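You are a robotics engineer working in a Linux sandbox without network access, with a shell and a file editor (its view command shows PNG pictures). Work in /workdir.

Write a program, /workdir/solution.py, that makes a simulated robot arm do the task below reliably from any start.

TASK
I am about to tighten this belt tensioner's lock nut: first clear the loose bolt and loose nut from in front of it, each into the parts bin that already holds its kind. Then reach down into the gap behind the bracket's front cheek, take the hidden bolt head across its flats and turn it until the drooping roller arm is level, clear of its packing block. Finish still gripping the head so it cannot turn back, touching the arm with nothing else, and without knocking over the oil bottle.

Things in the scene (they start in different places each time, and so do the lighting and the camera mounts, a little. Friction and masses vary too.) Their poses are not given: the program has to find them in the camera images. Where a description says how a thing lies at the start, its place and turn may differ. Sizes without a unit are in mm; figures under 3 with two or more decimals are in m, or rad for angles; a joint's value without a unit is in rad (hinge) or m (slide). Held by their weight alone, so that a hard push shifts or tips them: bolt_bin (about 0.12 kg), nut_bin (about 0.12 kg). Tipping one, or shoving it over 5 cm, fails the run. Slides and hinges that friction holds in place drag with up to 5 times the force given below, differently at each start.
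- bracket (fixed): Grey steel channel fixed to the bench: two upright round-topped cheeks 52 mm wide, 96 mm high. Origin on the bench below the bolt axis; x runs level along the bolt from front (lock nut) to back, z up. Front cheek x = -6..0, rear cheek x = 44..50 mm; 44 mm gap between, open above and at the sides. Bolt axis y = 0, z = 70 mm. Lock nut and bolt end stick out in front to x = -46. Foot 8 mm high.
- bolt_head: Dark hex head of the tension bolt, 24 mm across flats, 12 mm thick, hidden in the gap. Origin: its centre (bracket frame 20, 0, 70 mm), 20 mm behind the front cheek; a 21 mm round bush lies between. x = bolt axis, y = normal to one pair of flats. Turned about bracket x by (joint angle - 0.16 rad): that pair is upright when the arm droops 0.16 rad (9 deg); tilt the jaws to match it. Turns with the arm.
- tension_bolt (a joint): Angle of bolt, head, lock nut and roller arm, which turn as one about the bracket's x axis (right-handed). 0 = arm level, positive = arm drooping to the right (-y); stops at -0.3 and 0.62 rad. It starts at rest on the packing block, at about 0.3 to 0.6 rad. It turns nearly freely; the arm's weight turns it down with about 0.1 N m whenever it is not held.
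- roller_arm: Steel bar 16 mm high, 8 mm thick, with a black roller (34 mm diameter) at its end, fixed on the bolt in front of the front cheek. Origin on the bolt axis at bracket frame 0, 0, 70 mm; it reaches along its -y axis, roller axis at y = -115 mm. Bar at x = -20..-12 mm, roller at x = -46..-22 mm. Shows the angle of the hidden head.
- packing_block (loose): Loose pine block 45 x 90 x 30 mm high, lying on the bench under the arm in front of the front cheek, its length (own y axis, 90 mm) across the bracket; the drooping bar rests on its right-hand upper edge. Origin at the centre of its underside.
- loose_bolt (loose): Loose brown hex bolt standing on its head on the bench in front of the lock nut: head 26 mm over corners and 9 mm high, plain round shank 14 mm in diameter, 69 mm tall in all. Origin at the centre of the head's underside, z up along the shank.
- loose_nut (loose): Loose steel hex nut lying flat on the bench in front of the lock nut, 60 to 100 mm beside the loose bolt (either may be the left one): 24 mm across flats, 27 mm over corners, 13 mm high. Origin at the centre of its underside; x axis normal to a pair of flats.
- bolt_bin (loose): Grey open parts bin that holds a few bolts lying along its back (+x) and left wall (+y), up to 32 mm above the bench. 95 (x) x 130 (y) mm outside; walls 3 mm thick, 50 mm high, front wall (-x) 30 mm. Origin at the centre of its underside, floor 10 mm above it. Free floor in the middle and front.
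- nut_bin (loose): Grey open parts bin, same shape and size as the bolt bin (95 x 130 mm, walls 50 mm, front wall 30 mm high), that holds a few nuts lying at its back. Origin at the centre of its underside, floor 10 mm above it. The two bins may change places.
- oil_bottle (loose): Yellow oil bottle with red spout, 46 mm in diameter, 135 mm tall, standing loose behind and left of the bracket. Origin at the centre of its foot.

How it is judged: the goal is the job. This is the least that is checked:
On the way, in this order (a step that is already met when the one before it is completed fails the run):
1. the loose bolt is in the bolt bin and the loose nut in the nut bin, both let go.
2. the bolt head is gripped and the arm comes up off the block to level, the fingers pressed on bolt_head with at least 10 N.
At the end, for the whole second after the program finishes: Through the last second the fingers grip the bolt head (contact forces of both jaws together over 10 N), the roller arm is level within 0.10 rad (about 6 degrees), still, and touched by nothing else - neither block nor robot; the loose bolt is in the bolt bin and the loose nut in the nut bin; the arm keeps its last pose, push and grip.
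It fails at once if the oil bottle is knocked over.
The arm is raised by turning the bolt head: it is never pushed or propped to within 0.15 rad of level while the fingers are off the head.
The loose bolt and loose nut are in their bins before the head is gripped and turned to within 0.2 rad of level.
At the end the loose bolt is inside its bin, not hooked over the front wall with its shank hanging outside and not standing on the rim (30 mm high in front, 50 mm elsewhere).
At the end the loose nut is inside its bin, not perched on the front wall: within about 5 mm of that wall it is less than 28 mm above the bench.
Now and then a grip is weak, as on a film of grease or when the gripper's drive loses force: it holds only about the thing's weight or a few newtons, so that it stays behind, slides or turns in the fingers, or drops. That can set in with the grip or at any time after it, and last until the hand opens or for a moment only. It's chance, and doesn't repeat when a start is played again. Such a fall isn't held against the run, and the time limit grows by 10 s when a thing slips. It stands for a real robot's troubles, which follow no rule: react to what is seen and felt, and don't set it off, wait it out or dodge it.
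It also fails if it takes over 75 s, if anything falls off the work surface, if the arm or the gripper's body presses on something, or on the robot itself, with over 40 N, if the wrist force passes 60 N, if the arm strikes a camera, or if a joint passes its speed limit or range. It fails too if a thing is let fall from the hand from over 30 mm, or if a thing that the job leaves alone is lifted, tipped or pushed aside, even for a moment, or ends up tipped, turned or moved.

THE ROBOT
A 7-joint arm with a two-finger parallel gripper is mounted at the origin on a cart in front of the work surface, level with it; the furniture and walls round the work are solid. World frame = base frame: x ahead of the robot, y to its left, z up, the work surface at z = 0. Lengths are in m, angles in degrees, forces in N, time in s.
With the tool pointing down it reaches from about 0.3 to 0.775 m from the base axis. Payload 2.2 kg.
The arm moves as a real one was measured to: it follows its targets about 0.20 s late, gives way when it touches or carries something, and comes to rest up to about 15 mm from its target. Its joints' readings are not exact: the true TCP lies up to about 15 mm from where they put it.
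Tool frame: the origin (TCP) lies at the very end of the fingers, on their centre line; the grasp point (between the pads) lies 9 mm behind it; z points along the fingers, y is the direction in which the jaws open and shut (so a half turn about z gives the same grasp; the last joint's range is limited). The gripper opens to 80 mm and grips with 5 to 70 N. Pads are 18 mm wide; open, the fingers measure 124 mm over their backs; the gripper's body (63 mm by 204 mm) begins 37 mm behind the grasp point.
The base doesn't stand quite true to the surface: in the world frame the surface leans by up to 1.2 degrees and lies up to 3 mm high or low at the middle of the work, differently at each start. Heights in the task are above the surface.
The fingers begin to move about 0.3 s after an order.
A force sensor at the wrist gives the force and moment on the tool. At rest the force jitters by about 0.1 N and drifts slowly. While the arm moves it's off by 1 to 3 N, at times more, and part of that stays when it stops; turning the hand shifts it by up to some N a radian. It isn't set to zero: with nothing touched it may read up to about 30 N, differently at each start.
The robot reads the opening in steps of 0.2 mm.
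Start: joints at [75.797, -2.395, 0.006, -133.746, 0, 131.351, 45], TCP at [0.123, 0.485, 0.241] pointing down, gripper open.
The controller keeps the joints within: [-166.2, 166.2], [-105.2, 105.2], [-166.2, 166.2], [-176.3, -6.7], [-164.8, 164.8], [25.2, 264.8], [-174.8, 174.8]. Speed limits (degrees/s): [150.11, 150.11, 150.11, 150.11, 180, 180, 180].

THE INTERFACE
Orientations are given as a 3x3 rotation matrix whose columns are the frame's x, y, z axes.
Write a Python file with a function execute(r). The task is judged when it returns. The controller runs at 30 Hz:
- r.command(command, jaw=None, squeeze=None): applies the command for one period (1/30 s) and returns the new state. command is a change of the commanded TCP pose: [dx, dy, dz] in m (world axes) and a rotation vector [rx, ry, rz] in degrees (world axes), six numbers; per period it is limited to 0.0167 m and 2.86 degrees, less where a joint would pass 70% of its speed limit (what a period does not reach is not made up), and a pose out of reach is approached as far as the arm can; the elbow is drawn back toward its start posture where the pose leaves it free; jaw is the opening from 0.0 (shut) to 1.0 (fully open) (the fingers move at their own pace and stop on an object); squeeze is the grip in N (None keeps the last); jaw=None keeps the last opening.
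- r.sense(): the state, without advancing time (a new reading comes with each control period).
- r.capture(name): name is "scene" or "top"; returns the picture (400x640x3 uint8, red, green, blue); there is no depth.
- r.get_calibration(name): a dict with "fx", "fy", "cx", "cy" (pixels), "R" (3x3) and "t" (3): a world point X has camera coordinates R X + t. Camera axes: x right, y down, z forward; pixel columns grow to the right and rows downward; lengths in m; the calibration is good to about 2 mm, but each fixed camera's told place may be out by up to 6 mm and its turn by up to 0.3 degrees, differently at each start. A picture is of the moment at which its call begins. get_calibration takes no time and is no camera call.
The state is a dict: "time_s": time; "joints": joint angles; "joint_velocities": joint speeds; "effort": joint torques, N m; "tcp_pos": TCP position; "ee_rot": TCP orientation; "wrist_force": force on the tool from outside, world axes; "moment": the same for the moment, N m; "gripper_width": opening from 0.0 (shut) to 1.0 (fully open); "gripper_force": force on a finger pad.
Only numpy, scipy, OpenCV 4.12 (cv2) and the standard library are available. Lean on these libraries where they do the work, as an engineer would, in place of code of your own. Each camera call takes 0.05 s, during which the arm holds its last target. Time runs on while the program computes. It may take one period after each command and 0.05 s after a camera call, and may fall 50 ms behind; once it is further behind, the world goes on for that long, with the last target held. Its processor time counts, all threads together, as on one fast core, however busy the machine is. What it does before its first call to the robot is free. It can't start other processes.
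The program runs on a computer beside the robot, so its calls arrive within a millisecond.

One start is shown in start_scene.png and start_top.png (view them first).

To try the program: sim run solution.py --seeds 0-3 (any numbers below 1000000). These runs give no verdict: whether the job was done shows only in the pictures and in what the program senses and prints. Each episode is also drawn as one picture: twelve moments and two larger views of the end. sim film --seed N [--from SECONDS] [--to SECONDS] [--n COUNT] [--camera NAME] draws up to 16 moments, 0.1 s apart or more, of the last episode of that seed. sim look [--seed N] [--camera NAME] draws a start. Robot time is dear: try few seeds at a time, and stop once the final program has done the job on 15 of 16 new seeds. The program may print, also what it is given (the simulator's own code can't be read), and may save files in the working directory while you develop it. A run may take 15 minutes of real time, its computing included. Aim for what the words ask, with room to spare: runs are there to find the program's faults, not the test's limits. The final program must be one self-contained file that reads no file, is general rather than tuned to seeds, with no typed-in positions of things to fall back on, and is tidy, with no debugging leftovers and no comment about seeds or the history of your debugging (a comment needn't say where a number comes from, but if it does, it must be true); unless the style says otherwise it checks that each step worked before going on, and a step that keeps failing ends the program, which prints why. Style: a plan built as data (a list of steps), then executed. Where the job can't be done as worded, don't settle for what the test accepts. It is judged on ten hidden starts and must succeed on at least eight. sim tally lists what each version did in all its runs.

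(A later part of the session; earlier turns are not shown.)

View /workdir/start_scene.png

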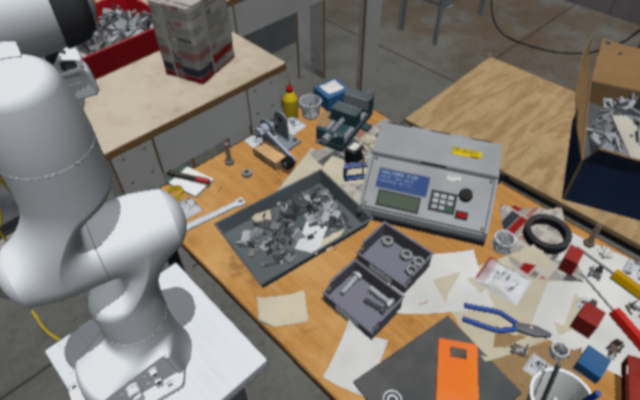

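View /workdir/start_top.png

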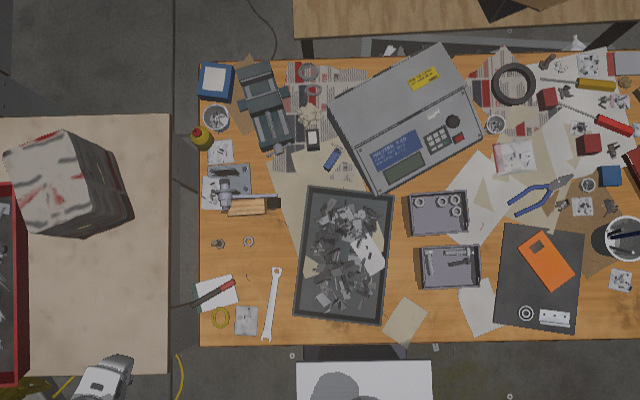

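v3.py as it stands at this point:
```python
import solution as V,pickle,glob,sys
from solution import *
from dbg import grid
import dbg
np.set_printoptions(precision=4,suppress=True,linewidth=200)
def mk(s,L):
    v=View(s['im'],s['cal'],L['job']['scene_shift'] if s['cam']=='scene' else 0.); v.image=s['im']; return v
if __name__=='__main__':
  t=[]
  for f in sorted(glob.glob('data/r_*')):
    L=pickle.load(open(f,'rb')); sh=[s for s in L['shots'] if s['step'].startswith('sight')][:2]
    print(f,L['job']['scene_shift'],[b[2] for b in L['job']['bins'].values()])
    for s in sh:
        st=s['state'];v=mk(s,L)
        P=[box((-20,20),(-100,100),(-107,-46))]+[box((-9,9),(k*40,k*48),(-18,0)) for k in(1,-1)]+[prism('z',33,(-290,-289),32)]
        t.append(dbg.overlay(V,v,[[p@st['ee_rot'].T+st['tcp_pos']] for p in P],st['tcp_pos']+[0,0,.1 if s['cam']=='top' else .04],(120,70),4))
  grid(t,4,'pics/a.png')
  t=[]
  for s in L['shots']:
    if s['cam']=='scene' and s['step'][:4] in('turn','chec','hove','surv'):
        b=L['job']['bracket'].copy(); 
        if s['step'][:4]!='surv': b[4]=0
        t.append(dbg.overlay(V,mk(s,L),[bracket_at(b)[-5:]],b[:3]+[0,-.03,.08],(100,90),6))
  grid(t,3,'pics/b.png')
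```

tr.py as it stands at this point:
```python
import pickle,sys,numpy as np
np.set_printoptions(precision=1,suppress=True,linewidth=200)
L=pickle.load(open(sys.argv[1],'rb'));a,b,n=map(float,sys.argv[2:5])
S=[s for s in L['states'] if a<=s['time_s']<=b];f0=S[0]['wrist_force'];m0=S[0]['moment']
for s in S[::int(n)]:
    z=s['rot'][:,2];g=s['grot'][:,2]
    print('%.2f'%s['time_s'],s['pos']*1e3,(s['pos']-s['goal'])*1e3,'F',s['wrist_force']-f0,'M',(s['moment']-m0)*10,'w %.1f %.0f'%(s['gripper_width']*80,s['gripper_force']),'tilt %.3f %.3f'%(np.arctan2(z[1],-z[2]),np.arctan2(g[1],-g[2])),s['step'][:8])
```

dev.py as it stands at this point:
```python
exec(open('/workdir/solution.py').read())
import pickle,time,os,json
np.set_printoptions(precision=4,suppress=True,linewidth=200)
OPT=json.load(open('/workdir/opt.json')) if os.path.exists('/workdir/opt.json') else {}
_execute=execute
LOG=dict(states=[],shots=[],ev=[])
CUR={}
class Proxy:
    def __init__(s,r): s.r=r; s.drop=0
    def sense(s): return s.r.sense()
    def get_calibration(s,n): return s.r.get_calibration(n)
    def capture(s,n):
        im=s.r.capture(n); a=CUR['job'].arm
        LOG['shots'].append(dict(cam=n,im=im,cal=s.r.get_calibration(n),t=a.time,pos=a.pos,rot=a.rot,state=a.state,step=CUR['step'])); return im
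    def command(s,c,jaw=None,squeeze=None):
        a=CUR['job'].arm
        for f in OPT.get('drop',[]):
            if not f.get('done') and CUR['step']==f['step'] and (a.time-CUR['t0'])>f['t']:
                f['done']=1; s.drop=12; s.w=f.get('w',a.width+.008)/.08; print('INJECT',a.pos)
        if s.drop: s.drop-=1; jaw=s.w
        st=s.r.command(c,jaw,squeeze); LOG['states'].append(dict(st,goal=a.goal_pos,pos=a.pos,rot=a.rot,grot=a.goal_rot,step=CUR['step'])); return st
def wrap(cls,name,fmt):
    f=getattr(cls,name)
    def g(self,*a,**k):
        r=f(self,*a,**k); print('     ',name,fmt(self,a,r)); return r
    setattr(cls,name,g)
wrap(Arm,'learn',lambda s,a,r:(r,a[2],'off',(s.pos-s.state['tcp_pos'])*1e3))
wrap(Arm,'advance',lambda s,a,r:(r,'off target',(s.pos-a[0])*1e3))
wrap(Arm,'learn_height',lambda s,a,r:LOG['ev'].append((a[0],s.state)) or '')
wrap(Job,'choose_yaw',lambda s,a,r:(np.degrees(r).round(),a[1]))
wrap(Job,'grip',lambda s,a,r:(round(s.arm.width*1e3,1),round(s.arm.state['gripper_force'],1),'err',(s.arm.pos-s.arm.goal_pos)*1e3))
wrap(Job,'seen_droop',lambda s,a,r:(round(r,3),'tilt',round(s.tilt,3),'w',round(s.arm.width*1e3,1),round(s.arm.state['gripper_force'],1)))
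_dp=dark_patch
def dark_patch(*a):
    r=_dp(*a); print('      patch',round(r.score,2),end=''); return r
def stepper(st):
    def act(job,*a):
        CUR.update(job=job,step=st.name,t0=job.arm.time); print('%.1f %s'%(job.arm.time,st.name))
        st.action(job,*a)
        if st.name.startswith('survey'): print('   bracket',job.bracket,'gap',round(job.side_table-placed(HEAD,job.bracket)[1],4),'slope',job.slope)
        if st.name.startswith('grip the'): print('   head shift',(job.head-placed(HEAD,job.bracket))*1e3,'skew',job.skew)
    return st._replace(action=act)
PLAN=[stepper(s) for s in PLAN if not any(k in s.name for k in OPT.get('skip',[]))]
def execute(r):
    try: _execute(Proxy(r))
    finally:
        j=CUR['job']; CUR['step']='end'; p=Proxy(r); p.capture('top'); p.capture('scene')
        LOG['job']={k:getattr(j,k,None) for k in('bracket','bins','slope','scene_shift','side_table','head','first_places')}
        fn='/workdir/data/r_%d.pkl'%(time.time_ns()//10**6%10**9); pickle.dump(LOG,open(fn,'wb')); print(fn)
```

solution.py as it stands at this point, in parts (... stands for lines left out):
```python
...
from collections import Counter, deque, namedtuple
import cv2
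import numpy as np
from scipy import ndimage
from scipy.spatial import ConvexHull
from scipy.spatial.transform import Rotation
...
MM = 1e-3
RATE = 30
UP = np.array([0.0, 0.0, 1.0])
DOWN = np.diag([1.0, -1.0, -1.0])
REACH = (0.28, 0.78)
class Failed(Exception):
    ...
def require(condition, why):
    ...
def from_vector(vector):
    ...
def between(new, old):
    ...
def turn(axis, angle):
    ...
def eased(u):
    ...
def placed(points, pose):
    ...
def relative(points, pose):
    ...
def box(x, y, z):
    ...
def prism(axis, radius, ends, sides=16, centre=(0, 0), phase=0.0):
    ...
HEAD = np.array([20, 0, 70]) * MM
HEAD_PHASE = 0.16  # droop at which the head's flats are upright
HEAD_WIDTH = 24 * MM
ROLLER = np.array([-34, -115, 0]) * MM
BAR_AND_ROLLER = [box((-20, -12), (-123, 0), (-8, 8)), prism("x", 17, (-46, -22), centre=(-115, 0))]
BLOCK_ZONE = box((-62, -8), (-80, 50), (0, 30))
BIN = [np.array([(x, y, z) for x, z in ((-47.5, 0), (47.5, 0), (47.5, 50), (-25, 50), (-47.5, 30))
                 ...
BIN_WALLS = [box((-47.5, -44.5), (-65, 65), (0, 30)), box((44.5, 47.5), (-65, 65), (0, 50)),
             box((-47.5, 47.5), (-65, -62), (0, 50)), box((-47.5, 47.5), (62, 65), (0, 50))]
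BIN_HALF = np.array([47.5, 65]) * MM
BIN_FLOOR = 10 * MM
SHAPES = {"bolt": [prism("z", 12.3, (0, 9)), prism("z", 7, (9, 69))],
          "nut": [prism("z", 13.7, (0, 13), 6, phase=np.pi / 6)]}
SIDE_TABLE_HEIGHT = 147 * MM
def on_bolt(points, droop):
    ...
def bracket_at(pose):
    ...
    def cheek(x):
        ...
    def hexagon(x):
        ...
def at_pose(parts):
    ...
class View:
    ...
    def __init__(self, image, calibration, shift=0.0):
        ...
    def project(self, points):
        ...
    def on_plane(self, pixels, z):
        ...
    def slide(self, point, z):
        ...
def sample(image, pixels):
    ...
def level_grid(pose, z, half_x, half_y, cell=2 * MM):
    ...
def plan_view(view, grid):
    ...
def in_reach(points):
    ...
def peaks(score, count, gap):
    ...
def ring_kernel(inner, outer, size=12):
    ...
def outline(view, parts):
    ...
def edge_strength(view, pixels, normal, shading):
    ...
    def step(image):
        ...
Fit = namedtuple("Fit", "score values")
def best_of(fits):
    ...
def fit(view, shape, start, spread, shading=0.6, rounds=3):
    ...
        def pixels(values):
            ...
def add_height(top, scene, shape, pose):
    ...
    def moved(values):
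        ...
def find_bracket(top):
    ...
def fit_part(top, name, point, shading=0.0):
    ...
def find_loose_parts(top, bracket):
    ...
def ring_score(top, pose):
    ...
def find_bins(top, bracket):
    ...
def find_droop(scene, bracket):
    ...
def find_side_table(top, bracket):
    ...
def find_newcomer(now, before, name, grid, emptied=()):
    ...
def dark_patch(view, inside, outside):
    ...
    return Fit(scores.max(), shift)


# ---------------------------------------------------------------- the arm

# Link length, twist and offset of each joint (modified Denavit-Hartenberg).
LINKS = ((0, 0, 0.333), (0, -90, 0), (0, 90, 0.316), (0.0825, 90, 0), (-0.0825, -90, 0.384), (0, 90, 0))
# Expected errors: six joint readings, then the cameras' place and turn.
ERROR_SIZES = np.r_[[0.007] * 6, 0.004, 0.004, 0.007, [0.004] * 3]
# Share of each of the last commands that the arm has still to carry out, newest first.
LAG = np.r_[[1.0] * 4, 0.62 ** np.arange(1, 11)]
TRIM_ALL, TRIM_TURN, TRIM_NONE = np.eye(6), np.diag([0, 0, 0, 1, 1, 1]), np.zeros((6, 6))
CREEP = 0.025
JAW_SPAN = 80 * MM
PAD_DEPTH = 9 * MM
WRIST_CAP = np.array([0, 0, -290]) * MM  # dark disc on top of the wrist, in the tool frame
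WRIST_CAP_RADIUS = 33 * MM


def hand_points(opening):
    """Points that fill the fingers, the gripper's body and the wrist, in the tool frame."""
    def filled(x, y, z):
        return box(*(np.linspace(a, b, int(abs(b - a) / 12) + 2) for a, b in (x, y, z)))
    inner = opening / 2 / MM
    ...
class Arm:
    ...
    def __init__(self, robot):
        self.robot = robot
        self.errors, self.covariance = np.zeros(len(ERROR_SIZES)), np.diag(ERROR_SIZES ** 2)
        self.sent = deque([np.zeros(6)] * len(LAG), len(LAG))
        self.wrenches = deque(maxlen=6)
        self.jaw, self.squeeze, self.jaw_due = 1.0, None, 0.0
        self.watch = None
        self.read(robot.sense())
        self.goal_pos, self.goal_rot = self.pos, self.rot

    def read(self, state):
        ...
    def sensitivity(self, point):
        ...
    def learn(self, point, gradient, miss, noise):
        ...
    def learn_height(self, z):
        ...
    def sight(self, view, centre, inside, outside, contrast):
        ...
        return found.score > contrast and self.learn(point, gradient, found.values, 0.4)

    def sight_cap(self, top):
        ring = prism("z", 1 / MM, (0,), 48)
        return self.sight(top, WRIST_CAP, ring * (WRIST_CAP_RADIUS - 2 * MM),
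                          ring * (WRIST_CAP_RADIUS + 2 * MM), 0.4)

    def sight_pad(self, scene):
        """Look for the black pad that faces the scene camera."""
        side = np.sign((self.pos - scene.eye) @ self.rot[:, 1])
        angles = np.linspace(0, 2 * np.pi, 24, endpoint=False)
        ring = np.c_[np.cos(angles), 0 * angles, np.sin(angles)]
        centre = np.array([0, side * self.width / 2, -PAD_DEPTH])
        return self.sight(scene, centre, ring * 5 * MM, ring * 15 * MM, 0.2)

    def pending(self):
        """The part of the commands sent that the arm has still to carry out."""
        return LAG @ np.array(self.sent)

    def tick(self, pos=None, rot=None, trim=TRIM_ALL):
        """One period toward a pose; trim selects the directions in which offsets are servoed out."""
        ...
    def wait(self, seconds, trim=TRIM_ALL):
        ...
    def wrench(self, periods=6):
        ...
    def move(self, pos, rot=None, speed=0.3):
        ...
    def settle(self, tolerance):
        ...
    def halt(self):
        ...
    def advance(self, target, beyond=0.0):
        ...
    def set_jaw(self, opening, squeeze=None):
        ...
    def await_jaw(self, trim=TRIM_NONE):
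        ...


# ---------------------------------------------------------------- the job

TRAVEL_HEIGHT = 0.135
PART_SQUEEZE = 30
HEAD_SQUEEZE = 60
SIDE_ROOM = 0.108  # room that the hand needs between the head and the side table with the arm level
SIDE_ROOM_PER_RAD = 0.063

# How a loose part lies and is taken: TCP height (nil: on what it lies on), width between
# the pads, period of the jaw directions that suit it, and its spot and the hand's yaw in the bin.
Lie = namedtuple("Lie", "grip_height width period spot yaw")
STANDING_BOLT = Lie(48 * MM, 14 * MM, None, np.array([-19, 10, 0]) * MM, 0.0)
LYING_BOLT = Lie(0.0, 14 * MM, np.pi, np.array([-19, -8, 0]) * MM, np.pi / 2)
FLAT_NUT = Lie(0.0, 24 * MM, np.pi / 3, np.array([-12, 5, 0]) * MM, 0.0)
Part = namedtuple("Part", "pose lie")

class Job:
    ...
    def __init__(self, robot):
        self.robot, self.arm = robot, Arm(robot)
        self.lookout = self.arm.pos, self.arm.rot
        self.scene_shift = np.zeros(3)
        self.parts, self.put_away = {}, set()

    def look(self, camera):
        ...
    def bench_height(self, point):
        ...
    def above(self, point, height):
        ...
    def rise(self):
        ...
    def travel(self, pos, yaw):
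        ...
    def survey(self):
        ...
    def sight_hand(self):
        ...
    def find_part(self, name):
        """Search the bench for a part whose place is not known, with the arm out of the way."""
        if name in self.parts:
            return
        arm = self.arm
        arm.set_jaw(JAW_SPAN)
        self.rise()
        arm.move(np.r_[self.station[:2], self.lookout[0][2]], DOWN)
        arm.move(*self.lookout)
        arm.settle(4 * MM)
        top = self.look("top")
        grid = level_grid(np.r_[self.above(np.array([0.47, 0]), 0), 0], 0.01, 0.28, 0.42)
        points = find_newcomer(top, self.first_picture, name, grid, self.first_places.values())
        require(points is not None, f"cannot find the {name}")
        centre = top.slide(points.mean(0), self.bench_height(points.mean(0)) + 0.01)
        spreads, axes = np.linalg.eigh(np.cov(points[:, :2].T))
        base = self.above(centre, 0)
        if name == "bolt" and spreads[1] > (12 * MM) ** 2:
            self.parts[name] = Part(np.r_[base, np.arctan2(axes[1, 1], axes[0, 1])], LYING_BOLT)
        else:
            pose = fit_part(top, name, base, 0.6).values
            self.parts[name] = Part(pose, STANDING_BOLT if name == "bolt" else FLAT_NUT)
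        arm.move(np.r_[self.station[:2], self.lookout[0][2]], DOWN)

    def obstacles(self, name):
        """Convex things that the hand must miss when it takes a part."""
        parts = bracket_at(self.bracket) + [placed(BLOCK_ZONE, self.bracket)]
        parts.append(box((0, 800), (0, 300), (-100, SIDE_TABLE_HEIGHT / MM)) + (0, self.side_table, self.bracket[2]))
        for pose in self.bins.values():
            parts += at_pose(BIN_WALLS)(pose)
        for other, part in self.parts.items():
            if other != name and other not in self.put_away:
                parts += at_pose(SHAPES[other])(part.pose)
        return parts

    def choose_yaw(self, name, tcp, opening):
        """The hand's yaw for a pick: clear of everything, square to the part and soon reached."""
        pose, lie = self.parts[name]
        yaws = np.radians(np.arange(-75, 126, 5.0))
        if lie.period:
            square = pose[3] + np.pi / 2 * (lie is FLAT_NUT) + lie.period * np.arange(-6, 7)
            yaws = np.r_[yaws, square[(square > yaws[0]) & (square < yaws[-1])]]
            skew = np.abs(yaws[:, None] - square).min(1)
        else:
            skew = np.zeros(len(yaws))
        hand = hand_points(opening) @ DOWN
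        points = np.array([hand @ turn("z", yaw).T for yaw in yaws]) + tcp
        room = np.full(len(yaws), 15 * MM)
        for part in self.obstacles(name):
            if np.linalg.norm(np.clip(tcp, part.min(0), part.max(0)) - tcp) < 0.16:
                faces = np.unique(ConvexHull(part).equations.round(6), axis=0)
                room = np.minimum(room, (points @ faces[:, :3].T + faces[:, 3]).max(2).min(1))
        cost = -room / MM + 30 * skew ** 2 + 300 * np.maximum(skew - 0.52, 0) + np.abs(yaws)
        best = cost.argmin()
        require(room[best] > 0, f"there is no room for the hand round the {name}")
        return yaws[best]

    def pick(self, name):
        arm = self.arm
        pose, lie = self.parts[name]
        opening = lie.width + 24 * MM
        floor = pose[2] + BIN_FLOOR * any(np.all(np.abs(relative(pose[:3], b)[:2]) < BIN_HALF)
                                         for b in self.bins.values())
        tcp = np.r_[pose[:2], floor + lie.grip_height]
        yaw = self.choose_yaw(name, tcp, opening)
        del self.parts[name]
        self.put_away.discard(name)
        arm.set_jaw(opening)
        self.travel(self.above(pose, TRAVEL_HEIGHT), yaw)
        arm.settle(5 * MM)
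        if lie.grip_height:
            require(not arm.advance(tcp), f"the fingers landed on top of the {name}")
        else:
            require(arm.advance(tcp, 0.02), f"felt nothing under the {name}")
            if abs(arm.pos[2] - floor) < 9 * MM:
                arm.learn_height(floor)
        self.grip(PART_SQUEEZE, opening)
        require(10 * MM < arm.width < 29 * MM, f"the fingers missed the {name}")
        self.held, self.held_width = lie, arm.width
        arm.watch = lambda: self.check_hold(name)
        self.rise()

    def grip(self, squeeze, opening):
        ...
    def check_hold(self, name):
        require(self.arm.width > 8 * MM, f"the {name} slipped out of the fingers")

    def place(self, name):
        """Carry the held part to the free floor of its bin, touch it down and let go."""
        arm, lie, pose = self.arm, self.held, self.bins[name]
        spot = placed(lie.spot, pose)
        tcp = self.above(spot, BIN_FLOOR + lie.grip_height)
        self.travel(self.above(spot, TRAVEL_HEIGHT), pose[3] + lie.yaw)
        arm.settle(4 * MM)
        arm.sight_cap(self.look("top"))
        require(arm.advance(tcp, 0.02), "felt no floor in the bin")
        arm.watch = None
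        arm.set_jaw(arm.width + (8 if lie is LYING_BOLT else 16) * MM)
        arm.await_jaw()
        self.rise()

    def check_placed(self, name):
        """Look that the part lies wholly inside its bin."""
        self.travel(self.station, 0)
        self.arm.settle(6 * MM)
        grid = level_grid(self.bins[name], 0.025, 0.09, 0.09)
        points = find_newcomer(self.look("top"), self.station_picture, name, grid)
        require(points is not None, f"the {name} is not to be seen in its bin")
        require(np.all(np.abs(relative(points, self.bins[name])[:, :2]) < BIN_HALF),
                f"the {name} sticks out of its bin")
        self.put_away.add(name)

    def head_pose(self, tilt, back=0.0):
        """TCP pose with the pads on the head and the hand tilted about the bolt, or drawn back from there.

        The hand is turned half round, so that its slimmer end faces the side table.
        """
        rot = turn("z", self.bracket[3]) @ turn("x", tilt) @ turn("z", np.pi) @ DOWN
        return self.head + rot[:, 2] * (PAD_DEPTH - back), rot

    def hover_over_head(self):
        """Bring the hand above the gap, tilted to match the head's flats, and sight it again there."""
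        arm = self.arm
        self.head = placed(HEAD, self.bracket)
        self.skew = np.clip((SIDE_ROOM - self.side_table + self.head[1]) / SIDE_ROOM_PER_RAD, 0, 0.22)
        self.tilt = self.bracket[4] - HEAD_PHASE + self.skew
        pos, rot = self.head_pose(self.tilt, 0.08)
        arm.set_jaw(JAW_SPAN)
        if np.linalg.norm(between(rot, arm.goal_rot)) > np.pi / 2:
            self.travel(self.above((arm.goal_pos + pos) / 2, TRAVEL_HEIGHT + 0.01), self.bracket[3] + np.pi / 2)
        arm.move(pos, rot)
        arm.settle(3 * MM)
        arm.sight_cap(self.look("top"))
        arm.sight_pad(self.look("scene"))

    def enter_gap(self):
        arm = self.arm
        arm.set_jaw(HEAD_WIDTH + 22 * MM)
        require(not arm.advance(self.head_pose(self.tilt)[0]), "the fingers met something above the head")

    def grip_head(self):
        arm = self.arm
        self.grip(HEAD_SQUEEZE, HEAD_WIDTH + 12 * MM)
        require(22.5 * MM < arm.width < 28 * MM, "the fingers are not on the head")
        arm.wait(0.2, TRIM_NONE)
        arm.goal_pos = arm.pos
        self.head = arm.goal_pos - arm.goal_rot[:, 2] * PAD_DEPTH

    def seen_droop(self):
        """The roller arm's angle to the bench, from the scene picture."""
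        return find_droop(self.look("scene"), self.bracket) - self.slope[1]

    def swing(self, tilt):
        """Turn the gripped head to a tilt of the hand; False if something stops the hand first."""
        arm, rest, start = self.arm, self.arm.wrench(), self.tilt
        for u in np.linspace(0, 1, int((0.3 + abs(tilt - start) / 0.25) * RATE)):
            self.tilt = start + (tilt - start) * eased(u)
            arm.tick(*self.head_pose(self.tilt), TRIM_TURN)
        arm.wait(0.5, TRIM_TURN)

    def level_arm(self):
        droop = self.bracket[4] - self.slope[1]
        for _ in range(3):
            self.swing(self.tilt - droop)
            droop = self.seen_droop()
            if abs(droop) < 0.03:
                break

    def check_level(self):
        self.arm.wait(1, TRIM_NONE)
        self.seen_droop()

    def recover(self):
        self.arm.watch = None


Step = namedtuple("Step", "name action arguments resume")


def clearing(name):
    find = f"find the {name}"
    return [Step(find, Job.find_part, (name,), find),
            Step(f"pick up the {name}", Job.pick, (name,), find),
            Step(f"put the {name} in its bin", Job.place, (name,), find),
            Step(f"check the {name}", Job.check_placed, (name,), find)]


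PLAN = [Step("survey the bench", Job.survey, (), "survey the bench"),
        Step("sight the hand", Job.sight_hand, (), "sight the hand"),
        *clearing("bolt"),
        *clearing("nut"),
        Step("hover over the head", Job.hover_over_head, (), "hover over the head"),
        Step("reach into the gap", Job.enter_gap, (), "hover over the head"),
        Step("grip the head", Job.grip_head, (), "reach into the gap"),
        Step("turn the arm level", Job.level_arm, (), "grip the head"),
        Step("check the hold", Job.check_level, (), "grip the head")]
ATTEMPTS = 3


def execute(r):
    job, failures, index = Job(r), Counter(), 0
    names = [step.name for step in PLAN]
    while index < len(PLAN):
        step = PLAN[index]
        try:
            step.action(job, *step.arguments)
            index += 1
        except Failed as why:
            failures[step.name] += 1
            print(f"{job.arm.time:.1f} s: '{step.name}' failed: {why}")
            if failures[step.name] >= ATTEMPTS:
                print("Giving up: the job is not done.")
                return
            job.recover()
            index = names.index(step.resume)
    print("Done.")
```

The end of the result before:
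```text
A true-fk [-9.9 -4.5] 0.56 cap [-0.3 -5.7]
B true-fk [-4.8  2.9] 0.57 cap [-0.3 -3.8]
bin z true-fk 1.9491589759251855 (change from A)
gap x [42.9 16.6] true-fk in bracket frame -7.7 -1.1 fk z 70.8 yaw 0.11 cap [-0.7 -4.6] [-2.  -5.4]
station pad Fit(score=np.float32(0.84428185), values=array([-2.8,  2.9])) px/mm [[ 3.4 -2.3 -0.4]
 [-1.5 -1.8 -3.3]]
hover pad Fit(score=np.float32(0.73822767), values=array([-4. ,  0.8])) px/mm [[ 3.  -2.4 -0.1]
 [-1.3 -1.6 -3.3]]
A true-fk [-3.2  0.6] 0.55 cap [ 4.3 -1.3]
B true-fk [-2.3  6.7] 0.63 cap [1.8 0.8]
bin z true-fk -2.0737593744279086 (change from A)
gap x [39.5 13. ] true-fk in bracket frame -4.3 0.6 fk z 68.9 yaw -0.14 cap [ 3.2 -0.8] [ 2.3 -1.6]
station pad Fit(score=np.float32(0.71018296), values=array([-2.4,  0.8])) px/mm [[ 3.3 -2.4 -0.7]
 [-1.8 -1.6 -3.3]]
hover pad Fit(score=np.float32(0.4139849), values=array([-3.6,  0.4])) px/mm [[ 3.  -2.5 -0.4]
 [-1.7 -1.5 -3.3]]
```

```bash
cd /workdir; cat > cal3.py <<'E'
import solution as V,pickle,glob,sys
from solution import *
from v3 import mk
np.set_printoptions(precision=1,suppress=True,linewidth=200)
ring=prism('z',1/MM,(0,),48);an=np.linspace(0,6.283,24,endpoint=False);rg=np.c_[np.cos(an),0*an,np.sin(an)]
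class Fake:
    def __init__(s,st): s.st=st
    def sense(s): return s.st
def sens(st,pt): return Arm(Fake(st)).sensitivity(pt)
g=lambda st:st['tcp_pos']-.009*st['ee_rot'][:,2]
rows=[] # seed,tag,H(12),G(shared 4: h, pad xyz),y,sigma
seeds={}
for f in sorted(glob.glob('data/[cr]_*')):
    L=pickle.load(open(f,'rb'));J=L['job'];b=J['bracket'];k=seeds.setdefault(tuple(L['shots'][0]['cal']['t'].round(4)),len(seeds)); seen=set()
    for s in L['shots']:
        key=(s['step'],s['cam'])
        if key in seen or s['step'][:4] not in('sigh','stat','bin','put ','hove','reac'): continue
        seen.add(key);v=mk(s,L);st=s['state'];p,R=st['tcp_pos'],st['ee_rot']
        if s['cam']=='top':
            c=p+R@[0,0,-.285];F=dark_patch(v,c+ring@R.T*.0315,c+ring@R.T*.0355);G=np.c_[R[:,2],np.zeros((3,3))];tag='cap'+s['step'][:3]
        elif s['step'][:4] in('sigh','stat'):
            side=np.sign((p-v.eye)@R[:,1]);c=p+R@[0,side*.04,-.009];F=dark_patch(v,c+rg@R.T*.005,c+rg@R.T*.015);G=np.c_[np.zeros(3),R];tag='pad'
        else: continue
        gr=(v.project(c+np.eye(3)*MM)-v.project(c)).T/MM
        for i in(0,1): rows.append((k,tag+'uv'[i],gr[i]@sens(st,c),gr[i]@G,F.values[i],.35))
    def add(tag,st,d,y,sg=.0008): rows.append((k,tag,d@sens(st,g(st))*1e3,np.zeros(4),y*1e3,sg*1e3))
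    if '/c_' in f:
        E=dict(L['ev']);S={(s['step'],s['cam']):s for s in reversed(L['shots'])}
        for site,see,base in(('A','seeA',b[2]),('B','seeB',J['bins']['bolt'][2]+.01)):
            top=mk(S[see,'top'],L)
            if site=='B': top.warmth=-top.warmth*2
            guess=np.r_[g(E[site+'1'])[:2],base]
            F=best_of(fit(top,at_pose(SHAPES['bolt']),np.r_[guess+[dx,dy,0],0],(.006,.006,0,0),0) for dx in(-.005,.002) for dy in(-.004,.004))
            for q in'01':
                st=E[site+q];d=np.r_[st['ee_rot'][:2,1],0];add(site+q,st,d,d@(F.values[:3]-g(st)))
        Rb=turn('z',b[3]);add('gapx',E['Y'],Rb[:,0],.022-np.mean([relative(g(E[q]),b)[0] for q in('X1','X-1')]))
        d=E['Y']['ee_rot'][:,1];add('heady',E['Y'],d,d@(placed(HEAD,b)-g(E['Y'])))
    else:
        st=[s for s in L['states'] if s['step']=='pick up the nut' and s['gripper_force']>15]
        ev=[e for e in L['ev'] if not isinstance(e[0],str)]
        if ev: add('z',ev[0][1],UP,b[2]-ev[0][1]['tcp_pos'][2],.0018)
        else:
            st=[s for s in L['states'] if s['step']=='pick up the nut']
            if st: s=min(st,key=lambda s:s['tcp_pos'][2]); add('z',s,UP,b[2]-s['tcp_pos'][2]-.0005,.002)
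        st=[s for s in L['states'] if s['step']=='grip the head']
        if st: st=st[-1];d=st['ee_rot'][:,1];add('heady',st,d,d@(placed(HEAD,b)-g(st)))
n=len(seeds);N=10+12*n;A=[];Y=[]
for k,tag,H,G,y,sg in rows:
    a=np.zeros(N);a[:6]=H[:6];a[6:10]=G;a[10+12*k:22+12*k]=H;A.append(a/sg);Y.append(y/sg)
per=np.r_[[.004]*6,.003,.003,.005,[.003]*3]
P=np.diag(1/np.r_[[.02]*6,.02,.004,.004,.004,np.tile(per,n)])
x=np.linalg.lstsq(np.vstack([A,P]),np.r_[Y,np.zeros(N)],rcond=None)[0]
print('mean joint (mrad)',x[:6]*1e3,'dh,pad',x[6:10]*1e3);print(x[10:].reshape(n,12)*1e3)
res=(np.array(Y)-np.array(A)@x)*[r[5] for r in rows]
for t in sorted({r[1] for r in rows}): print(t,np.array([e for e,r in zip(res,rows) if r[1]==t]))
E
python3 cal3.py
```

```text
mean joint (mrad) [ -0.4   0.9   8.1 -10.3  34.5 -11.4] dh,pad [-6.6 -2.4 -2.8 -1.3]
[[-1.3  1.2 -0.4  1.2 -1.6 -1.6  0.7 -4.1  1.7 -0.4  0.1  1.4]
 [-1.  -0.1 -2.   2.5  1.   0.9  3.1  1.7 -0.   1.8  1.8 -1.5]
 [ 0.1  0.7  0.9 -1.4  1.9 -1.6  0.1 -0.5  0.5  1.7  2.1  0.3]
 [ 1.4  0.1  2.1 -1.7  1.6 -1.1 -2.2 -0.3  1.   1.6  0.9  0.9]
 [ 0.8 -1.9 -0.3 -1.1 -1.5  3.   0.6 -2.2  4.9  0.7  0.5  1.6]]
A0 [-0.7 -0.7]
A1 [ 1.2 -0.2]
B0 [-0.4 -0.5]
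B1 [-0.1 -0.1]
capbinu [0.1 0. ]
capbinv [-0.1  0.1]
caphovu [-0.1 -0.1  0.1]
caphovv [ 0.1 -0.1  0.3]
capputu [ 0.2 -0.2 -0.   0.3 -0.4  0.1]
capputv [ 0.  -0.1 -0.1  0.1 -0.1 -0.1]
capreau [ 0.  -0.1]
capreav [-0.  -0.1]
capsigu [ 0.1 -0.1  0.1  0.1  0. ]
capsigv [ 0.   0.1 -0.2 -0.1 -0. ]
capstau [-0.1  0.1]
capstav [0.1 0. ]
gapx [ 1.2 -0.3]
heady [-0.5 -0.7 -0.4]
padu [ 0.1  0.1  0.1  0.1 -0.3 -0.3  0.1]
padv [ 0.2 -0.1 -0.1  0.1  0.  -0.  -0.1]
z [-0.8  0.8  2.9]
```

```bash
cd /workdir; python3 tr.py data/r_221377924.pkl 38.3 42.5 4; python3 - <<'E'
import pickle,glob,numpy as np
np.set_printoptions(precision=3,suppress=True)
for f in glob.glob('/workdir/data/c_*'):
    L=pickle.load(open(f,'rb'))
    for k,st in L['ev']:
        if k[0]=='X':
            S=L['states'];i=[n for n,s in enumerate(S) if s['time_s']==st['time_s']][0]
            for j in(i,i+3): F=S[j]['wrist_force']-S[i-15]['wrist_force'];M=S[j]['moment']-S[i-15]['moment'];print(k,F,M,np.linalg.norm(M)/np.linalg.norm(F))
E
```

```text
38.33 [561.4 277.4  74.7] [-0.  -0.5  1.8] F [0. 0. 0.] M [0. 0. 0.] w 46.1 0 tilt 0.333 0.333 reach in
38.46 [561.7 277.6  74.4] [ 0.3  0.1 -0.1] F [ 0.  -0.   0.4] M [ 0.2 -0.   0.1] w 46.1 0 tilt 0.334 0.333 grip the
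38.59 [562.2 277.6  74.4] [ 0.7  0.1 -0.1] F [-0.2  0.1  0.2] M [ 0.1 -0.   0.1] w 46.1 0 tilt 0.334 0.333 grip the
38.73 [562.4 277.7  74.3] [ 0.9  0.2 -0.3] F [0.  0.1 0.5] M [ 0.2 -0.1  0.1] w 39.9 0 tilt 0.334 0.333 grip the
38.86 [562.4 277.7  74.1] [ 1.   0.2 -0.4] F [0.  0.1 0.6] M [ 0.1 -0.   0.1] w 27.2 0 tilt 0.334 0.333 grip the
38.99 [562.6 278.4  74.2] [ 1.1  0.9 -0.3] F [-5.5 -2.8  6.5] M [-2.9 10.8  3.8] w 23.5 60 tilt 0.335 0.333 grip the
39.12 [562.6 278.4  74.2] [ 1.2  0.9 -0.3] F [-6.1 -2.8  6.8] M [-2.2 11.5  4.1] w 23.5 60 tilt 0.336 0.333 grip the
39.26 [562.6 278.4  74.2] [0. 0. 0.] F [-6.3 -2.8  6.9] M [-2.5 11.8  4.2] w 23.5 60 tilt 0.337 0.331 turn the
39.39 [562.6 278.4  74.2] [0. 0. 0.] F [-6.3 -2.8  6.9] M [-1.6 12.5  4.2] w 23.5 60 tilt 0.337 0.326 turn the
39.52 [562.6 278.4  74.2] [0.  0.1 0.1] F [-6.6 -2.5  7.3] M [ 0.3 13.4  2.8] w 23.5 60 tilt 0.333 0.312 turn the
39.66 [562.6 278.3  74.2] [0.  0.3 0.1] F [-5.2 -1.7  7. ] M [ 2.4 11.9 -0.6] w 23.5 60 tilt 0.327 0.289 turn the
39.79 [562.6 278.2  74.1] [0.  0.4 0.2] F [-4.5 -1.9  6.6] M [ 1.4 10.4  0.3] w 23.5 60 tilt 0.315 0.260 turn the
39.92 [562.6 278.   74.1] [0.1 0.5 0.2] F [-3.8 -1.8  6.4] M [1.6 9.7 0.4] w 23.5 60 tilt 0.296 0.225 turn the
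40.06 [562.6 277.7  74. ] [0.1 0.5 0.2] F [-3.9 -2.4  6.5] M [ 1.4  9.4 -0.3] w 23.5 60 tilt 0.264 0.186 turn the
40.19 [562.7 277.3  74. ] [0.2 0.5 0.2] F [-4.3 -2.1  7.1] M [ 1.7  8.9 -0.8] w 23.5 60 tilt 0.224 0.144 turn the
40.33 [562.8 276.8  73.9] [0.3 0.5 0.2] F [-4.1 -2.2  6.1] M [ 2.   8.3 -1.4] w 23.5 60 tilt 0.181 0.100 turn the
40.46 [562.9 276.4  74. ] [0.4 0.4 0.3] F [-0.5  0.1  0.8] M [ 4.8  1.1 -2.8] w 23.5 60 tilt 0.136 0.055 turn the
40.59 [563. 276.  74.] [0.5 0.4 0.3] F [0.3 0.  1.1] M [ 5.7  0.6 -3. ] w 23.5 60 tilt 0.091 0.012 turn the
40.73 [563.1 275.5  74. ] [0.6 0.3 0.3] F [ 0.1 -0.7  1. ] M [ 6.4  0.3 -3.1] w 23.5 60 tilt 0.047 -0.030 turn the
40.86 [563.2 275.   74. ] [0.7 0.2 0.3] F [ 0.4 -0.   1.1] M [ 7.1  0.3 -3. ] w 23.5 60 tilt 0.004 -0.068 turn the
40.99 [563.3 274.6  74.1] [0.8 0.1 0.4] F [ 0.8 -0.8  1.8] M [ 7.6 -0.1 -3.1] w 23.5 60 tilt -0.037 -0.102 turn the
41.12 [563.4 274.3  74.2] [ 1.  -0.1  0.4] F [ 0.  -0.3  0.7] M [ 8.   0.  -2.9] w 23.5 60 tilt -0.074 -0.129 turn the
41.26 [563.5 273.9  74.2] [ 1.1 -0.2  0.4] F [ 0.4 -1.   1.5] M [ 8.1  0.2 -2.9] w 23.5 60 tilt -0.107 -0.150 turn the
41.39 [563.6 273.6  74.3] [ 1.2 -0.4  0.5] F [-0.1 -0.9  2. ] M [ 8.2  0.7 -2.7] w 23.5 60 tilt -0.134 -0.162 turn the
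41.52 [563.7 273.5  74.4] [ 1.2 -0.5  0.5] F [-0.6 -1.   2. ] M [ 8.1  1.4 -2.3] w 23.5 60 tilt -0.153 -0.165 turn the
41.66 [563.8 273.4  74.4] [ 1.3 -0.6  0.6] F [-0.9 -1.4  2. ] M [ 8.2  2.  -2.1] w 23.5 60 tilt -0.163 -0.165 turn the
41.79 [563.8 273.3  74.4] [ 1.3 -0.7  0.6] F [-0.8 -1.1  2.4] M [ 8.6  2.3 -1.8] w 23.5 60 tilt -0.166 -0.165 turn the
41.92 [563.8 273.3  74.4] [ 1.3 -0.7  0.6] F [-1.  -0.6  2.1] M [ 8.7  2.4 -1.5] w 23.5 60 tilt -0.166 -0.165 turn the
42.11 [563.8 273.3  74.4] [ 1.3 -0.7  0.6] F [-0.8 -0.6  2.1] M [ 8.7  2.5 -1.2] w 23.5 60 tilt -0.167 -0.164 turn the
42.24 [563.8 273.3  74.4] [ 1.3 -0.8  0.6] F [-1.2 -0.5  2.2] M [ 8.8  2.7 -1.2] w 23.5 60 tilt -0.167 -0.149 turn the
42.38 [563.8 273.3  74.4] [ 1.3 -1.1  0.7] F [-1.2 -0.7  2.1] M [ 8.8  2.6 -1.2] w 23.5 60 tilt -0.167 -0.123 turn the
X1 [-4.396 -1.55   1.944] [-0.223  0.784  0.126] 0.1634145876540382
X1 [-4.044 -1.669  1.929] [-0.26   0.825  0.134] 0.1830019469323535
X-1 [ 3.7    0.332 -0.864] [ 0.185 -0.76  -0.125] 0.2077180226892233
X-1 [ 3.215  0.258 -1.09 ] [ 0.198 -0.695 -0.112] 0.21492171622375592
X1 [-2.538 -0.177  0.875] [0.016 0.496 0.102] 0.18838041797909275
X1 [-2.476 -0.532  0.89 ] [-0.059  0.525  0.118] 0.20170534396404727
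X-1 [ 3.996  0.204 -1.907] [ 0.012 -0.72  -0.15 ] 0.16597651720942166
X-1 [ 3.828 -0.075 -1.956] [-0.04  -0.664 -0.135] 0.15785433688830777
```

```bash
cd /workdir; python3 - <<'E'
s=open('solution.py').read()
def rep(a,b,n=1):
    global s
    assert s.count(a)>=1,a
    s=s.replace(a,b)
rep('''# Expected errors: six joint readings, then the cameras' place and turn.
ERROR_SIZES = np.r_[[0.007] * 6, 0.004, 0.004, 0.007, [0.004] * 3]
''','''# Errors of six joint readings, then of the cameras' place and turn: the part that this arm always
# shows (calibrated against grips and touches), and the size of what varies from start to start.
USUAL_ERRORS = np.r_[0, 0.001, 0.008, -0.010, 0.0345, -0.0115, np.zeros(6)]
ERROR_SIZES = np.r_[[0.005] * 6, 0.004, 0.004, 0.006, [0.004] * 3]
''')
rep("np.zeros(len(ERROR_SIZES)), np.diag","USUAL_ERRORS, np.diag")
rep('''WRIST_CAP = np.array([0, 0, -290]) * MM  # dark disc on top of the wrist, in the tool frame
WRIST_CAP_RADIUS = 33 * MM
''','''# Dark patches of the hand in the tool frame: the disc on top of the wrist, and the pad that the open
# hand shows to the scene camera.
WRIST_CAP, WRIST_CAP_RADIUS = np.array([0, 0, -291.5]) * MM, 33.3 * MM
OPEN_PAD = np.array([-2.4, -42.8, -10.3]) * MM
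''')
a=s.index("    def sight_pad"); b=s.index("    def pending")
s=s[:a]+'''    def sight_pad(self, scene):
        ring = prism("z", 1 / MM, (0,), 24)[:, [0, 2, 1]]
        return self.sight(scene, OPEN_PAD, ring * 5 * MM, ring * 15 * MM, 0.25)

'''+s[b:]
rep("1.2 * MM)\n\n    def sight","1.8 * MM)\n\n    def sight")
rep("SIDE_ROOM = 0.108","SIDE_ROOM = 0.110")
rep('''        self.parts, self.put_away = {}, set()
''','''        self.parts, self.held = {}, None
        self.tried_yaws, self.extra_skew = [], 0.0
''')
rep("        if name in self.parts:\n            return\n        arm = self.arm\n        arm.set_jaw(JAW_SPAN)\n        self.rise()\n","        if name in self.parts or self.held:\n            return\n        arm = self.arm\n        self.rise()\n        arm.set_jaw(JAW_SPAN)\n")
rep("if other != name and other not in self.put_away:","if other != name:")
rep("        self.put_away.discard(name)\n","        self.tried_yaws.append(yaw)\n")
rep("        self.put_away.add(name)\n","")
rep('''    def pick(self, name):
        arm = self.arm
''','''    def pick(self, name):
        if self.held:
            return
        arm = self.arm
''')
rep("        self.held, self.held_width = lie, arm.width\n","        self.held, self.tried_yaws = lie, []\n")
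rep("        best = cost.argmin()\n","        for tried in self.tried_yaws:\n            cost += 4 * (np.abs(yaws - tried) < 0.4)\n        best = cost.argmin()\n")
rep('''        require(self.arm.width > 8 * MM, f"the {name} slipped out of the fingers")
''','''        if self.arm.width < 8 * MM:
            self.held = self.arm.watch = None
            raise Failed(f"the {name} slipped out of the fingers")
''')
rep('''        self.travel(self.above(spot, TRAVEL_HEIGHT), pose[3] + lie.yaw)''','''        self.rise()
        self.travel(self.above(spot, TRAVEL_HEIGHT), pose[3] + lie.yaw)''')
rep("        arm.watch = None\n        arm.set_jaw(arm.width + (8","        self.held = arm.watch = None\n        arm.set_jaw(arm.width + (8")
a=s.index("    def hover_over_head"); b=s.index("Step = namedtuple")
s=s[:a]+'''    def hover_over_head(self):
        """Bring the hand above the gap, tilted to match the head's flats, and sight it again there.

        Where the side table would stop the hand short of level, the jaws are set askew by the
        angle that is lacking, and bear on the edges of the same two flats.
        """
        arm = self.arm
        self.head = placed(HEAD, self.bracket)
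        lack = SIDE_ROOM - (self.side_table - self.head[1])
        self.skew = min(max(lack / SIDE_ROOM_PER_RAD, 0) + self.extra_skew, MAX_SKEW)
        self.tilt = self.bracket[4] - HEAD_PHASE + self.skew
        pos, rot = self.head_pose(self.tilt, 0.075)
        arm.set_jaw(HEAD_WIDTH + 22 * MM)
        if np.linalg.norm(between(rot, arm.goal_rot)) > np.pi / 2:
            self.travel(self.above((arm.goal_pos + pos) / 2, TRAVEL_HEIGHT + 0.01), self.bracket[3] + np.pi / 2)
        arm.move(pos, rot)
        arm.settle(3 * MM)
        require(arm.sight_cap(self.look("top")), "cannot see the wrist")

    def enter_gap(self):
        require(not self.arm.advance(self.head_pose(self.tilt)[0]), "the fingers met something above the head")

    def grip_head(self):
        arm = self.arm
        self.grip(HEAD_SQUEEZE, HEAD_WIDTH + 12 * MM)
        require(22.5 * MM < arm.width < 28 * MM, "the fingers are not on the head")
        arm.goal_pos = arm.pos
        self.head = arm.goal_pos - arm.goal_rot[:, 2] * PAD_DEPTH
        self.on_head, self.head_width = True, arm.width
        arm.watch = self.check_head_hold

    def check_head_hold(self):
        arm = self.arm
        require(arm.state["gripper_force"] > HEAD_SQUEEZE / 3, "the grip on the head went weak")
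        require(arm.width < self.head_width + 1.5 * MM, "the head turns in the fingers")

    def seen_droop(self):
        """The roller arm's angle to the bench, from the scene picture."""
        return find_droop(self.look("scene"), self.bracket) - self.slope[1]

    def head_torque(self):
        """Moment on the hand about the bolt's axis."""
        arm = self.arm
        force, moment = np.split(arm.wrench(2), 2)
        sensor = arm.pos - arm.rot[:, 2] * SENSOR_DEPTH
        return (moment + np.cross(sensor - self.head, force)) @ turn("z", self.bracket[3])[:, 0]

    def swing(self, tilt):
        """Turn the hand about the bolt, slowly at the end; False if it touched the side table first."""
        arm, speed, torques = self.arm, 0.0, deque(maxlen=12)
        while abs(tilt - self.tilt) > 1e-6:
            speed = min(speed + 0.03, np.clip(1.5 * abs(tilt - self.tilt), 0.08, 0.3))
            self.tilt += np.clip(tilt - self.tilt, -speed / RATE, speed / RATE)
            arm.tick(*self.head_pose(self.tilt), TRIM_TURN)
            torques.append(self.head_torque())
            if tilt < self.tilt < 0.04 and torques[-1] - torques[0] > 0.6:
                self.swing(self.tilt + 0.035)
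                return False
        arm.wait(0.5, TRIM_TURN)
        return True

    def level_arm(self):
        """Turn the head by the arm's droop, then by whatever the picture shows to be left."""
        droop = self.bracket[4] - self.slope[1]
        for _ in range(3):
            free = self.swing(self.tilt - droop)
            droop = self.seen_droop()
            if abs(droop) < LEVEL_AIM:
                return
            if not free:
                self.extra_skew += droop
                raise Failed("the side table stops the hand before the arm is level")
            require(abs(droop) < 0.15, "the arm did not come up with the hand")
        raise Failed("the arm does not come level")

    def check_level(self):
        self.arm.wait(0.6, TRIM_NONE)
        droop = self.seen_droop()
        require(abs(droop) < LEVEL_AIM + 0.015, "the arm does not stay level")
        print(f"Holding the arm {np.degrees(droop):+.1f} degrees from level.")
        if self.skew:
            print(f"The side table is close, so the jaws sit {np.degrees(self.skew):.0f} degrees askew on the flats.")

    def recover(self):
        """After a failed step: stop, lower the roller arm if the head is held, and free an empty hand."""
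        arm = self.arm
        if self.held:
            return
        arm.watch = None
        if self.on_head:
            self.on_head = False
            self.swing(self.tilt + max(self.bracket[4] - self.slope[1] - self.seen_droop() - 0.02, 0))
            arm.set_jaw(HEAD_WIDTH + 22 * MM)
            arm.await_jaw()
            self.swing(self.bracket[4] - HEAD_PHASE + self.skew)
        elif arm.jaw == 0 and arm.width > 5 * MM:
            arm.set_jaw(min(arm.width + 12 * MM, JAW_SPAN))
            arm.await_jaw()


'''+s[b:]
rep("self.parts, self.held = {}, None","self.parts, self.held, self.on_head = {}, None, False")
rep("SIDE_ROOM_PER_RAD = 0.063\n","SIDE_ROOM_PER_RAD = 0.063\nMAX_SKEW = 0.3\nLEVEL_AIM = 0.045\n")
rep("PAD_DEPTH = 9 * MM\n","PAD_DEPTH = 9 * MM\nSENSOR_DEPTH = 215 * MM\n")
rep('''Job.grip_head, (), "reach into the gap")''','''Job.grip_head, (), "hover over the head")''')
rep('''(), "grip the head")''','''(), "hover over the head")''')
open('solution.py','w').write(s)
s=open('dev.py').read()
s=s.replace("_dp=dark_patch","wrap(Job,'swing',lambda s,a,r:(r,round(s.tilt,3)))\n_dp=dark_patch")
s=s.replace("np.set_printoptions(precision=4,","np.set_printoptions(legacy='1.25',precision=4,")
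open('dev.py','w').write(s)
E
sim run dev.py --seeds 1,2,18,19
```

```text
seed 1: ran (44.44 s, 0.66 s of it while the program computed)
  peaks (forces smoothed over 0.04 s; joint_speed as a share of its limit): {'wrist_N': 12.33, 'joint_speed': 0.62}
  printed:
    0.0 survey the bench
       bracket [0.5407 0.322  0.0006 0.12   0.4566] gap 0.1031 slope [-0.0009 -0.0043]
    0.0 sight the hand
          patch 0.82      learn (True, array([-3.   ,  1.625]), 'off', array([-11.8411,   4.9505,  -4.2911]))
          patch 0.87      learn (True, array([-0.875,  0.375]), 'off', array([-13.6341,   5.2207,  -4.6133]))
    3.6 find the bolt
    3.6 pick up the bolt
          choose_yaw (-70.0, array([0.4027, 0.3485, 0.0486]))
          advance (False, 'off target', array([-0.0376,  0.3119, -0.9021]))
          grip (13.2, 29.9, 'err', array([0.2612, 0.7689, 0.06  ]))
    9.0 put the bolt in its bin
          patch 0.77      learn (True, array([-1.  ,  2.25]), 'off', array([-8.1705, 14.4322, -4.9133]))
          advance (True, 'off target', array([ 1.5924, -1.0694, -3.1126]))
    15.4 check the bolt
    17.7 find the nut
    17.7 pick up the nut
          choose_yaw (30.0, array([0.4273, 0.2643, 0.0006]))
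          advance (True, 'off target', array([ 0.3981, -0.4109,  2.1682]))
          learn (True, array([-0.0022]), 'off', array([-12.6199,   5.2406,  -4.9969]))
          learn_height 
          grip (23.2, 30.0, 'err', array([-0.2351,  1.8702,  0.0132]))
    23.2 put the nut in its bin
          patch 0.84      learn (True, array([-0.125,  0.125]), 'off', array([-7.8566, 14.9202, -7.32  ]))
          advance (True, 'off target', array([ 1.446 , -0.0916, -2.4588]))
    29.9 check the nut
    32.2 hover over the head
          patch 0.65      learn (True, array([0.5 , 0.25]), 'off', array([-12.6613,  12.0668,  -4.2863]))
    36.0 reach into the gap
          advance (False, 'off target', array([ 0.0612,  0.4028, -1.0247]))
    38.3 grip the head
          grip (24.3, 60.0, 'err', array([ 1.2716,  0.34  , -0.8965]))
       head shift [ 1.3232  0.7283 -1.9269] skew 0.1094274298393166
    38.9 turn the arm level
          swing (True, -0.008)
          swing (False, -0.008)
          seen_droop (-0.011, 'tilt', -0.008, 'w', 24.3, 60.0)
    42.3 check the hold
          seen_droop (-0.016, 'tilt', -0.008, 'w', 24.3, 60.0)
    Holding the arm -0.9 degrees from level.
    The side table is close, so the jaws sit 6 degrees askew on the flats.
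    Done.
    /workdir/data/r_222048343.pkl
seed 2: ran (43.31 s, 0.42 s of it while the program computed)
  peaks (forces smoothed over 0.04 s; joint_speed as a share of its limit): {'wrist_N': 11.5, 'joint_speed': 0.57}
  printed:
    0.0 survey the bench
       bracket [ 0.551   0.3214  0.0035 -0.0232  0.4929] gap 0.101 slope [0.0019 0.0096]
    0.0 sight the hand
          patch 0.75      learn (True, array([-0.5  , -2.875]), 'off', array([-5.0403,  1.2913, -4.1502]))
          patch 0.86      learn (True, array([0.375, 0.125]), 'off', array([-4.3715,  1.2017, -4.7872]))
    3.4 find the bolt
    3.4 pick up the bolt
          choose_yaw (0.0, array([0.4279, 0.2813, 0.0515]))
          advance (False, 'off target', array([ 0.1317,  0.1041, -1.2417]))
          grip (13.2, 30.0, 'err', array([ 0.3786,  0.5283, -0.0421]))
    7.7 put the bolt in its bin
          patch 0.82      learn (True, array([ 0.125, -0.75 ]), 'off', array([-0.254 ,  7.6697, -4.0023]))
          advance (True, 'off target', array([-0.492 , -0.1446, -1.7186]))
    13.8 check the bolt
    16.0 find the nut
    16.0 pick up the nut
          choose_yaw (95.0, array([0.4299, 0.3641, 0.0035]))
          advance (True, 'off target', array([-0.2358,  0.5651,  1.3996]))
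          learn (True, array([-0.0014]), 'off', array([-4.018 , -0.7669, -4.4434]))
          learn_height 
          grip (24.9, 30.2, 'err', array([1.2755, 0.498 , 0.0661]))
    22.4 put the nut in its bin
          patch 0.8      learn (True, array([0.   , 0.125]), 'off', array([ 0.0916,  6.566 , -3.6471]))
          advance (True, 'off target', array([ 0.7676, -0.3301, -1.588 ]))
    29.3 check the nut
    31.4 hover over the head
          patch 0.65      learn (True, array([ 0.125, -0.25 ]), 'off', array([-3.4351,  4.7981, -2.8141]))
    35.2 reach into the gap
          advance (False, 'off target', array([ 0.1196,  0.5269, -1.0457]))
    37.4 grip the head
          grip (24.1, 59.0, 'err', array([ 1.4127, -0.7779, -1.8666]))
       head shift [ 1.5301 -0.2556 -2.9147] skew 0.1434276887046678
    38.1 turn the arm level
          swing (True, -0.007)
          seen_droop (0.005, 'tilt', -0.007, 'w', 24.1, 58.3)
    41.2 check the hold
          seen_droop (0.01, 'tilt', -0.007, 'w', 24.1, 58.3)
    Holding the arm +0.6 degrees from level.
    The side table is close, so the jaws sit 8 degrees askew on the flats.
    Done.
    /workdir/data/r_222070316.pkl
seed 18: ran (60.73 s, 0.43 s of it while the program computed)
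  peaks (forces smoothed over 0.04 s; joint_speed as a share of its limit): {'wrist_N': 9.35, 'joint_speed': 0.48}
  printed:
    0.0 survey the bench
       bracket [ 0.5298  0.3281 -0.0004  0.0153  0.4697] gap 0.0972 slope [0.0014 0.0111]
    0.0 sight the hand
          patch 0.75      learn (True, array([-1.375, -1.625]), 'off', array([-6.8951,  2.143 , -3.9122]))
          patch 0.81      learn (True, array([-1.  ,  1.25]), 'off', array([-9.3238,  2.438 , -6.4933]))
    3.4 find the bolt
    3.4 pick up the bolt
          choose_yaw (100.0, array([0.3961, 0.3616, 0.0476]))
          advance (False, 'off target', array([ 0.3638, -0.2464, -1.059 ]))
          grip (13.2, 30.0, 'err', array([0.6325, 0.3804, 0.0655]))
    9.4 put the bolt in its bin
          patch 0.83      learn (True, array([-1.5,  1. ]), 'off', array([ -2.4266,  14.5554, -11.1714]))
          advance (True, 'off target', array([ 1.3173, -1.0535,  0.9444]))
    15.9 check the bolt
    18.4 find the nut
    18.4 pick up the nut
          choose_yaw (-5.0, array([ 0.4138,  0.2908, -0.0004]))
          advance (True, 'off target', array([ 0.1788, -0.0055, -0.9617]))
          learn (True, array([0.001]), 'off', array([-8.6374,  2.8943, -6.96  ]))
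          learn_height 
          grip (23.5, 30.2, 'err', array([ 0.5916,  1.7057, -0.0015]))
    23.3 put the nut in its bin
          patch 0.8      learn (True, array([0.125, 0.25 ]), 'off', array([-3.5727, 13.492 , -9.0318]))
          advance (True, 'off target', array([ 0.8252, -0.2811,  2.4829]))
    29.9 check the nut
    32.1 s: 'check the nut' failed: the nut sticks out of its bin
    32.1 find the nut
    36.3 pick up the nut
          choose_yaw (23.0, array([ 0.4328, -0.2688,  0.0028]))
          advance (True, 'off target', array([ 1.0272, -0.2866, 16.2304]))
          grip (10.1, 31.6, 'err', array([ 0.9646, -0.7694, -0.0186]))
    42.7 put the nut in its bin
          patch 0.78      learn (True, array([ 0.   , -0.125]), 'off', array([-3.3618, 13.8009, -8.988 ]))
          advance (True, 'off target', array([ 1.4528, -1.1276, 15.2937]))
    47.3 check the nut
    49.5 s: 'check the nut' failed: the nut is not to be seen in its bin
    49.5 find the nut
    52.2 s: 'find the nut' failed: cannot find the nut
    52.2 find the nut
    55.8 s: 'find the nut' failed: cannot find the nut
    55.8 find the nut
    59.3 s: 'find the nut' failed: cannot find the nut
    Giving up: the job is not done.
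    /workdir/data/r_222109501.pkl
seed 19: ran (54.38 s, 0.57 s of it while the program computed)
  peaks (forces smoothed over 0.04 s; joint_speed as a share of its limit): {'wrist_N': 12.55, 'joint_speed': 0.41}
  printed:
    0.0 survey the bench
       bracket [ 0.5419  0.3159 -0.01   -0.0633  0.4845] gap 0.1153 slope [0.0017 0.0102]
    0.0 sight the hand
          patch 0.66      learn (True, array([-2.875, -1.75 ]), 'off', array([-6.6796,  4.6907, -2.8976]))
          patch 0.87      learn (True, array([0. , 3.5]), 'off', array([ -7.9933,   5.0031, -12.7622]))
    3.6 find the bolt
    3.6 pick up the bolt
          choose_yaw (95.0, array([0.4285, 0.3675, 0.038 ]))
          advance (False, 'off target', array([ 0.4308, -0.3756, -1.0156]))
          grip (13.2, 30.0, 'err', array([0.6714, 0.3823, 0.1078]))
    9.5 put the bolt in its bin
          patch 0.82      learn (True, array([0.75 , 0.125]), 'off', array([-3.2966, 12.6182, -8.7806]))
          advance (True, 'off target', array([ 1.5263, -1.1521,  1.3327]))
    15.8 check the bolt
    18.1 find the nut
    18.1 pick up the nut
          choose_yaw (4.0, array([ 0.4163,  0.2853, -0.01  ]))
          advance (True, 'off target', array([ 0.4313, -0.5416,  5.5437]))
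          learn (True, array([-0.0055]), 'off', array([ -6.7745,   3.7467, -13.5699]))
          learn_height 
          grip (23.2, 30.2, 'err', array([0.0884, 2.422 , 0.0299]))
    23.1 put the nut in its bin
          patch 0.83      learn (True, array([ 0.25, -0.5 ]), 'off', array([ -0.545 ,  13.8272, -12.6237]))
          advance (True, 'off target', array([ 1.0363, -0.4606,  6.2326]))
    29.7 check the nut
    32.1 s: 'check the nut' failed: the nut is not to be seen in its bin
    32.1 find the nut
    36.3 pick up the nut
          choose_yaw (-3.0, array([ 0.3778, -0.2127, -0.0057]))
          advance (True, 'off target', array([ 2.8883, -2.3374, 27.7884]))
          grip (0.4, 0.0, 'err', array([ 1.3539, -1.1645,  0.1159]))
    41.3 s: 'pick up the nut' failed: the fingers missed the nut
    41.3 find the nut
    45.8 s: 'find the nut' failed: cannot find the nut
    45.8 find the nut
    49.4 s: 'find the nut' failed: cannot find the nut
    49.4 find the nut
    52.9 s: 'find the nut' failed: cannot find the nut
    Giving up: the job is not done.
    /workdir/data/r_222106630.pkl
seed 1 drawn, picture: /workdir/pics/film_34_1.png
seed 2 drawn, picture: /workdir/pics/film_34_2.png
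seed 18 drawn, picture: /workdir/pics/film_34_18.png
seed 19 drawn, picture: /workdir/pics/film_34_19.png
4 run
```

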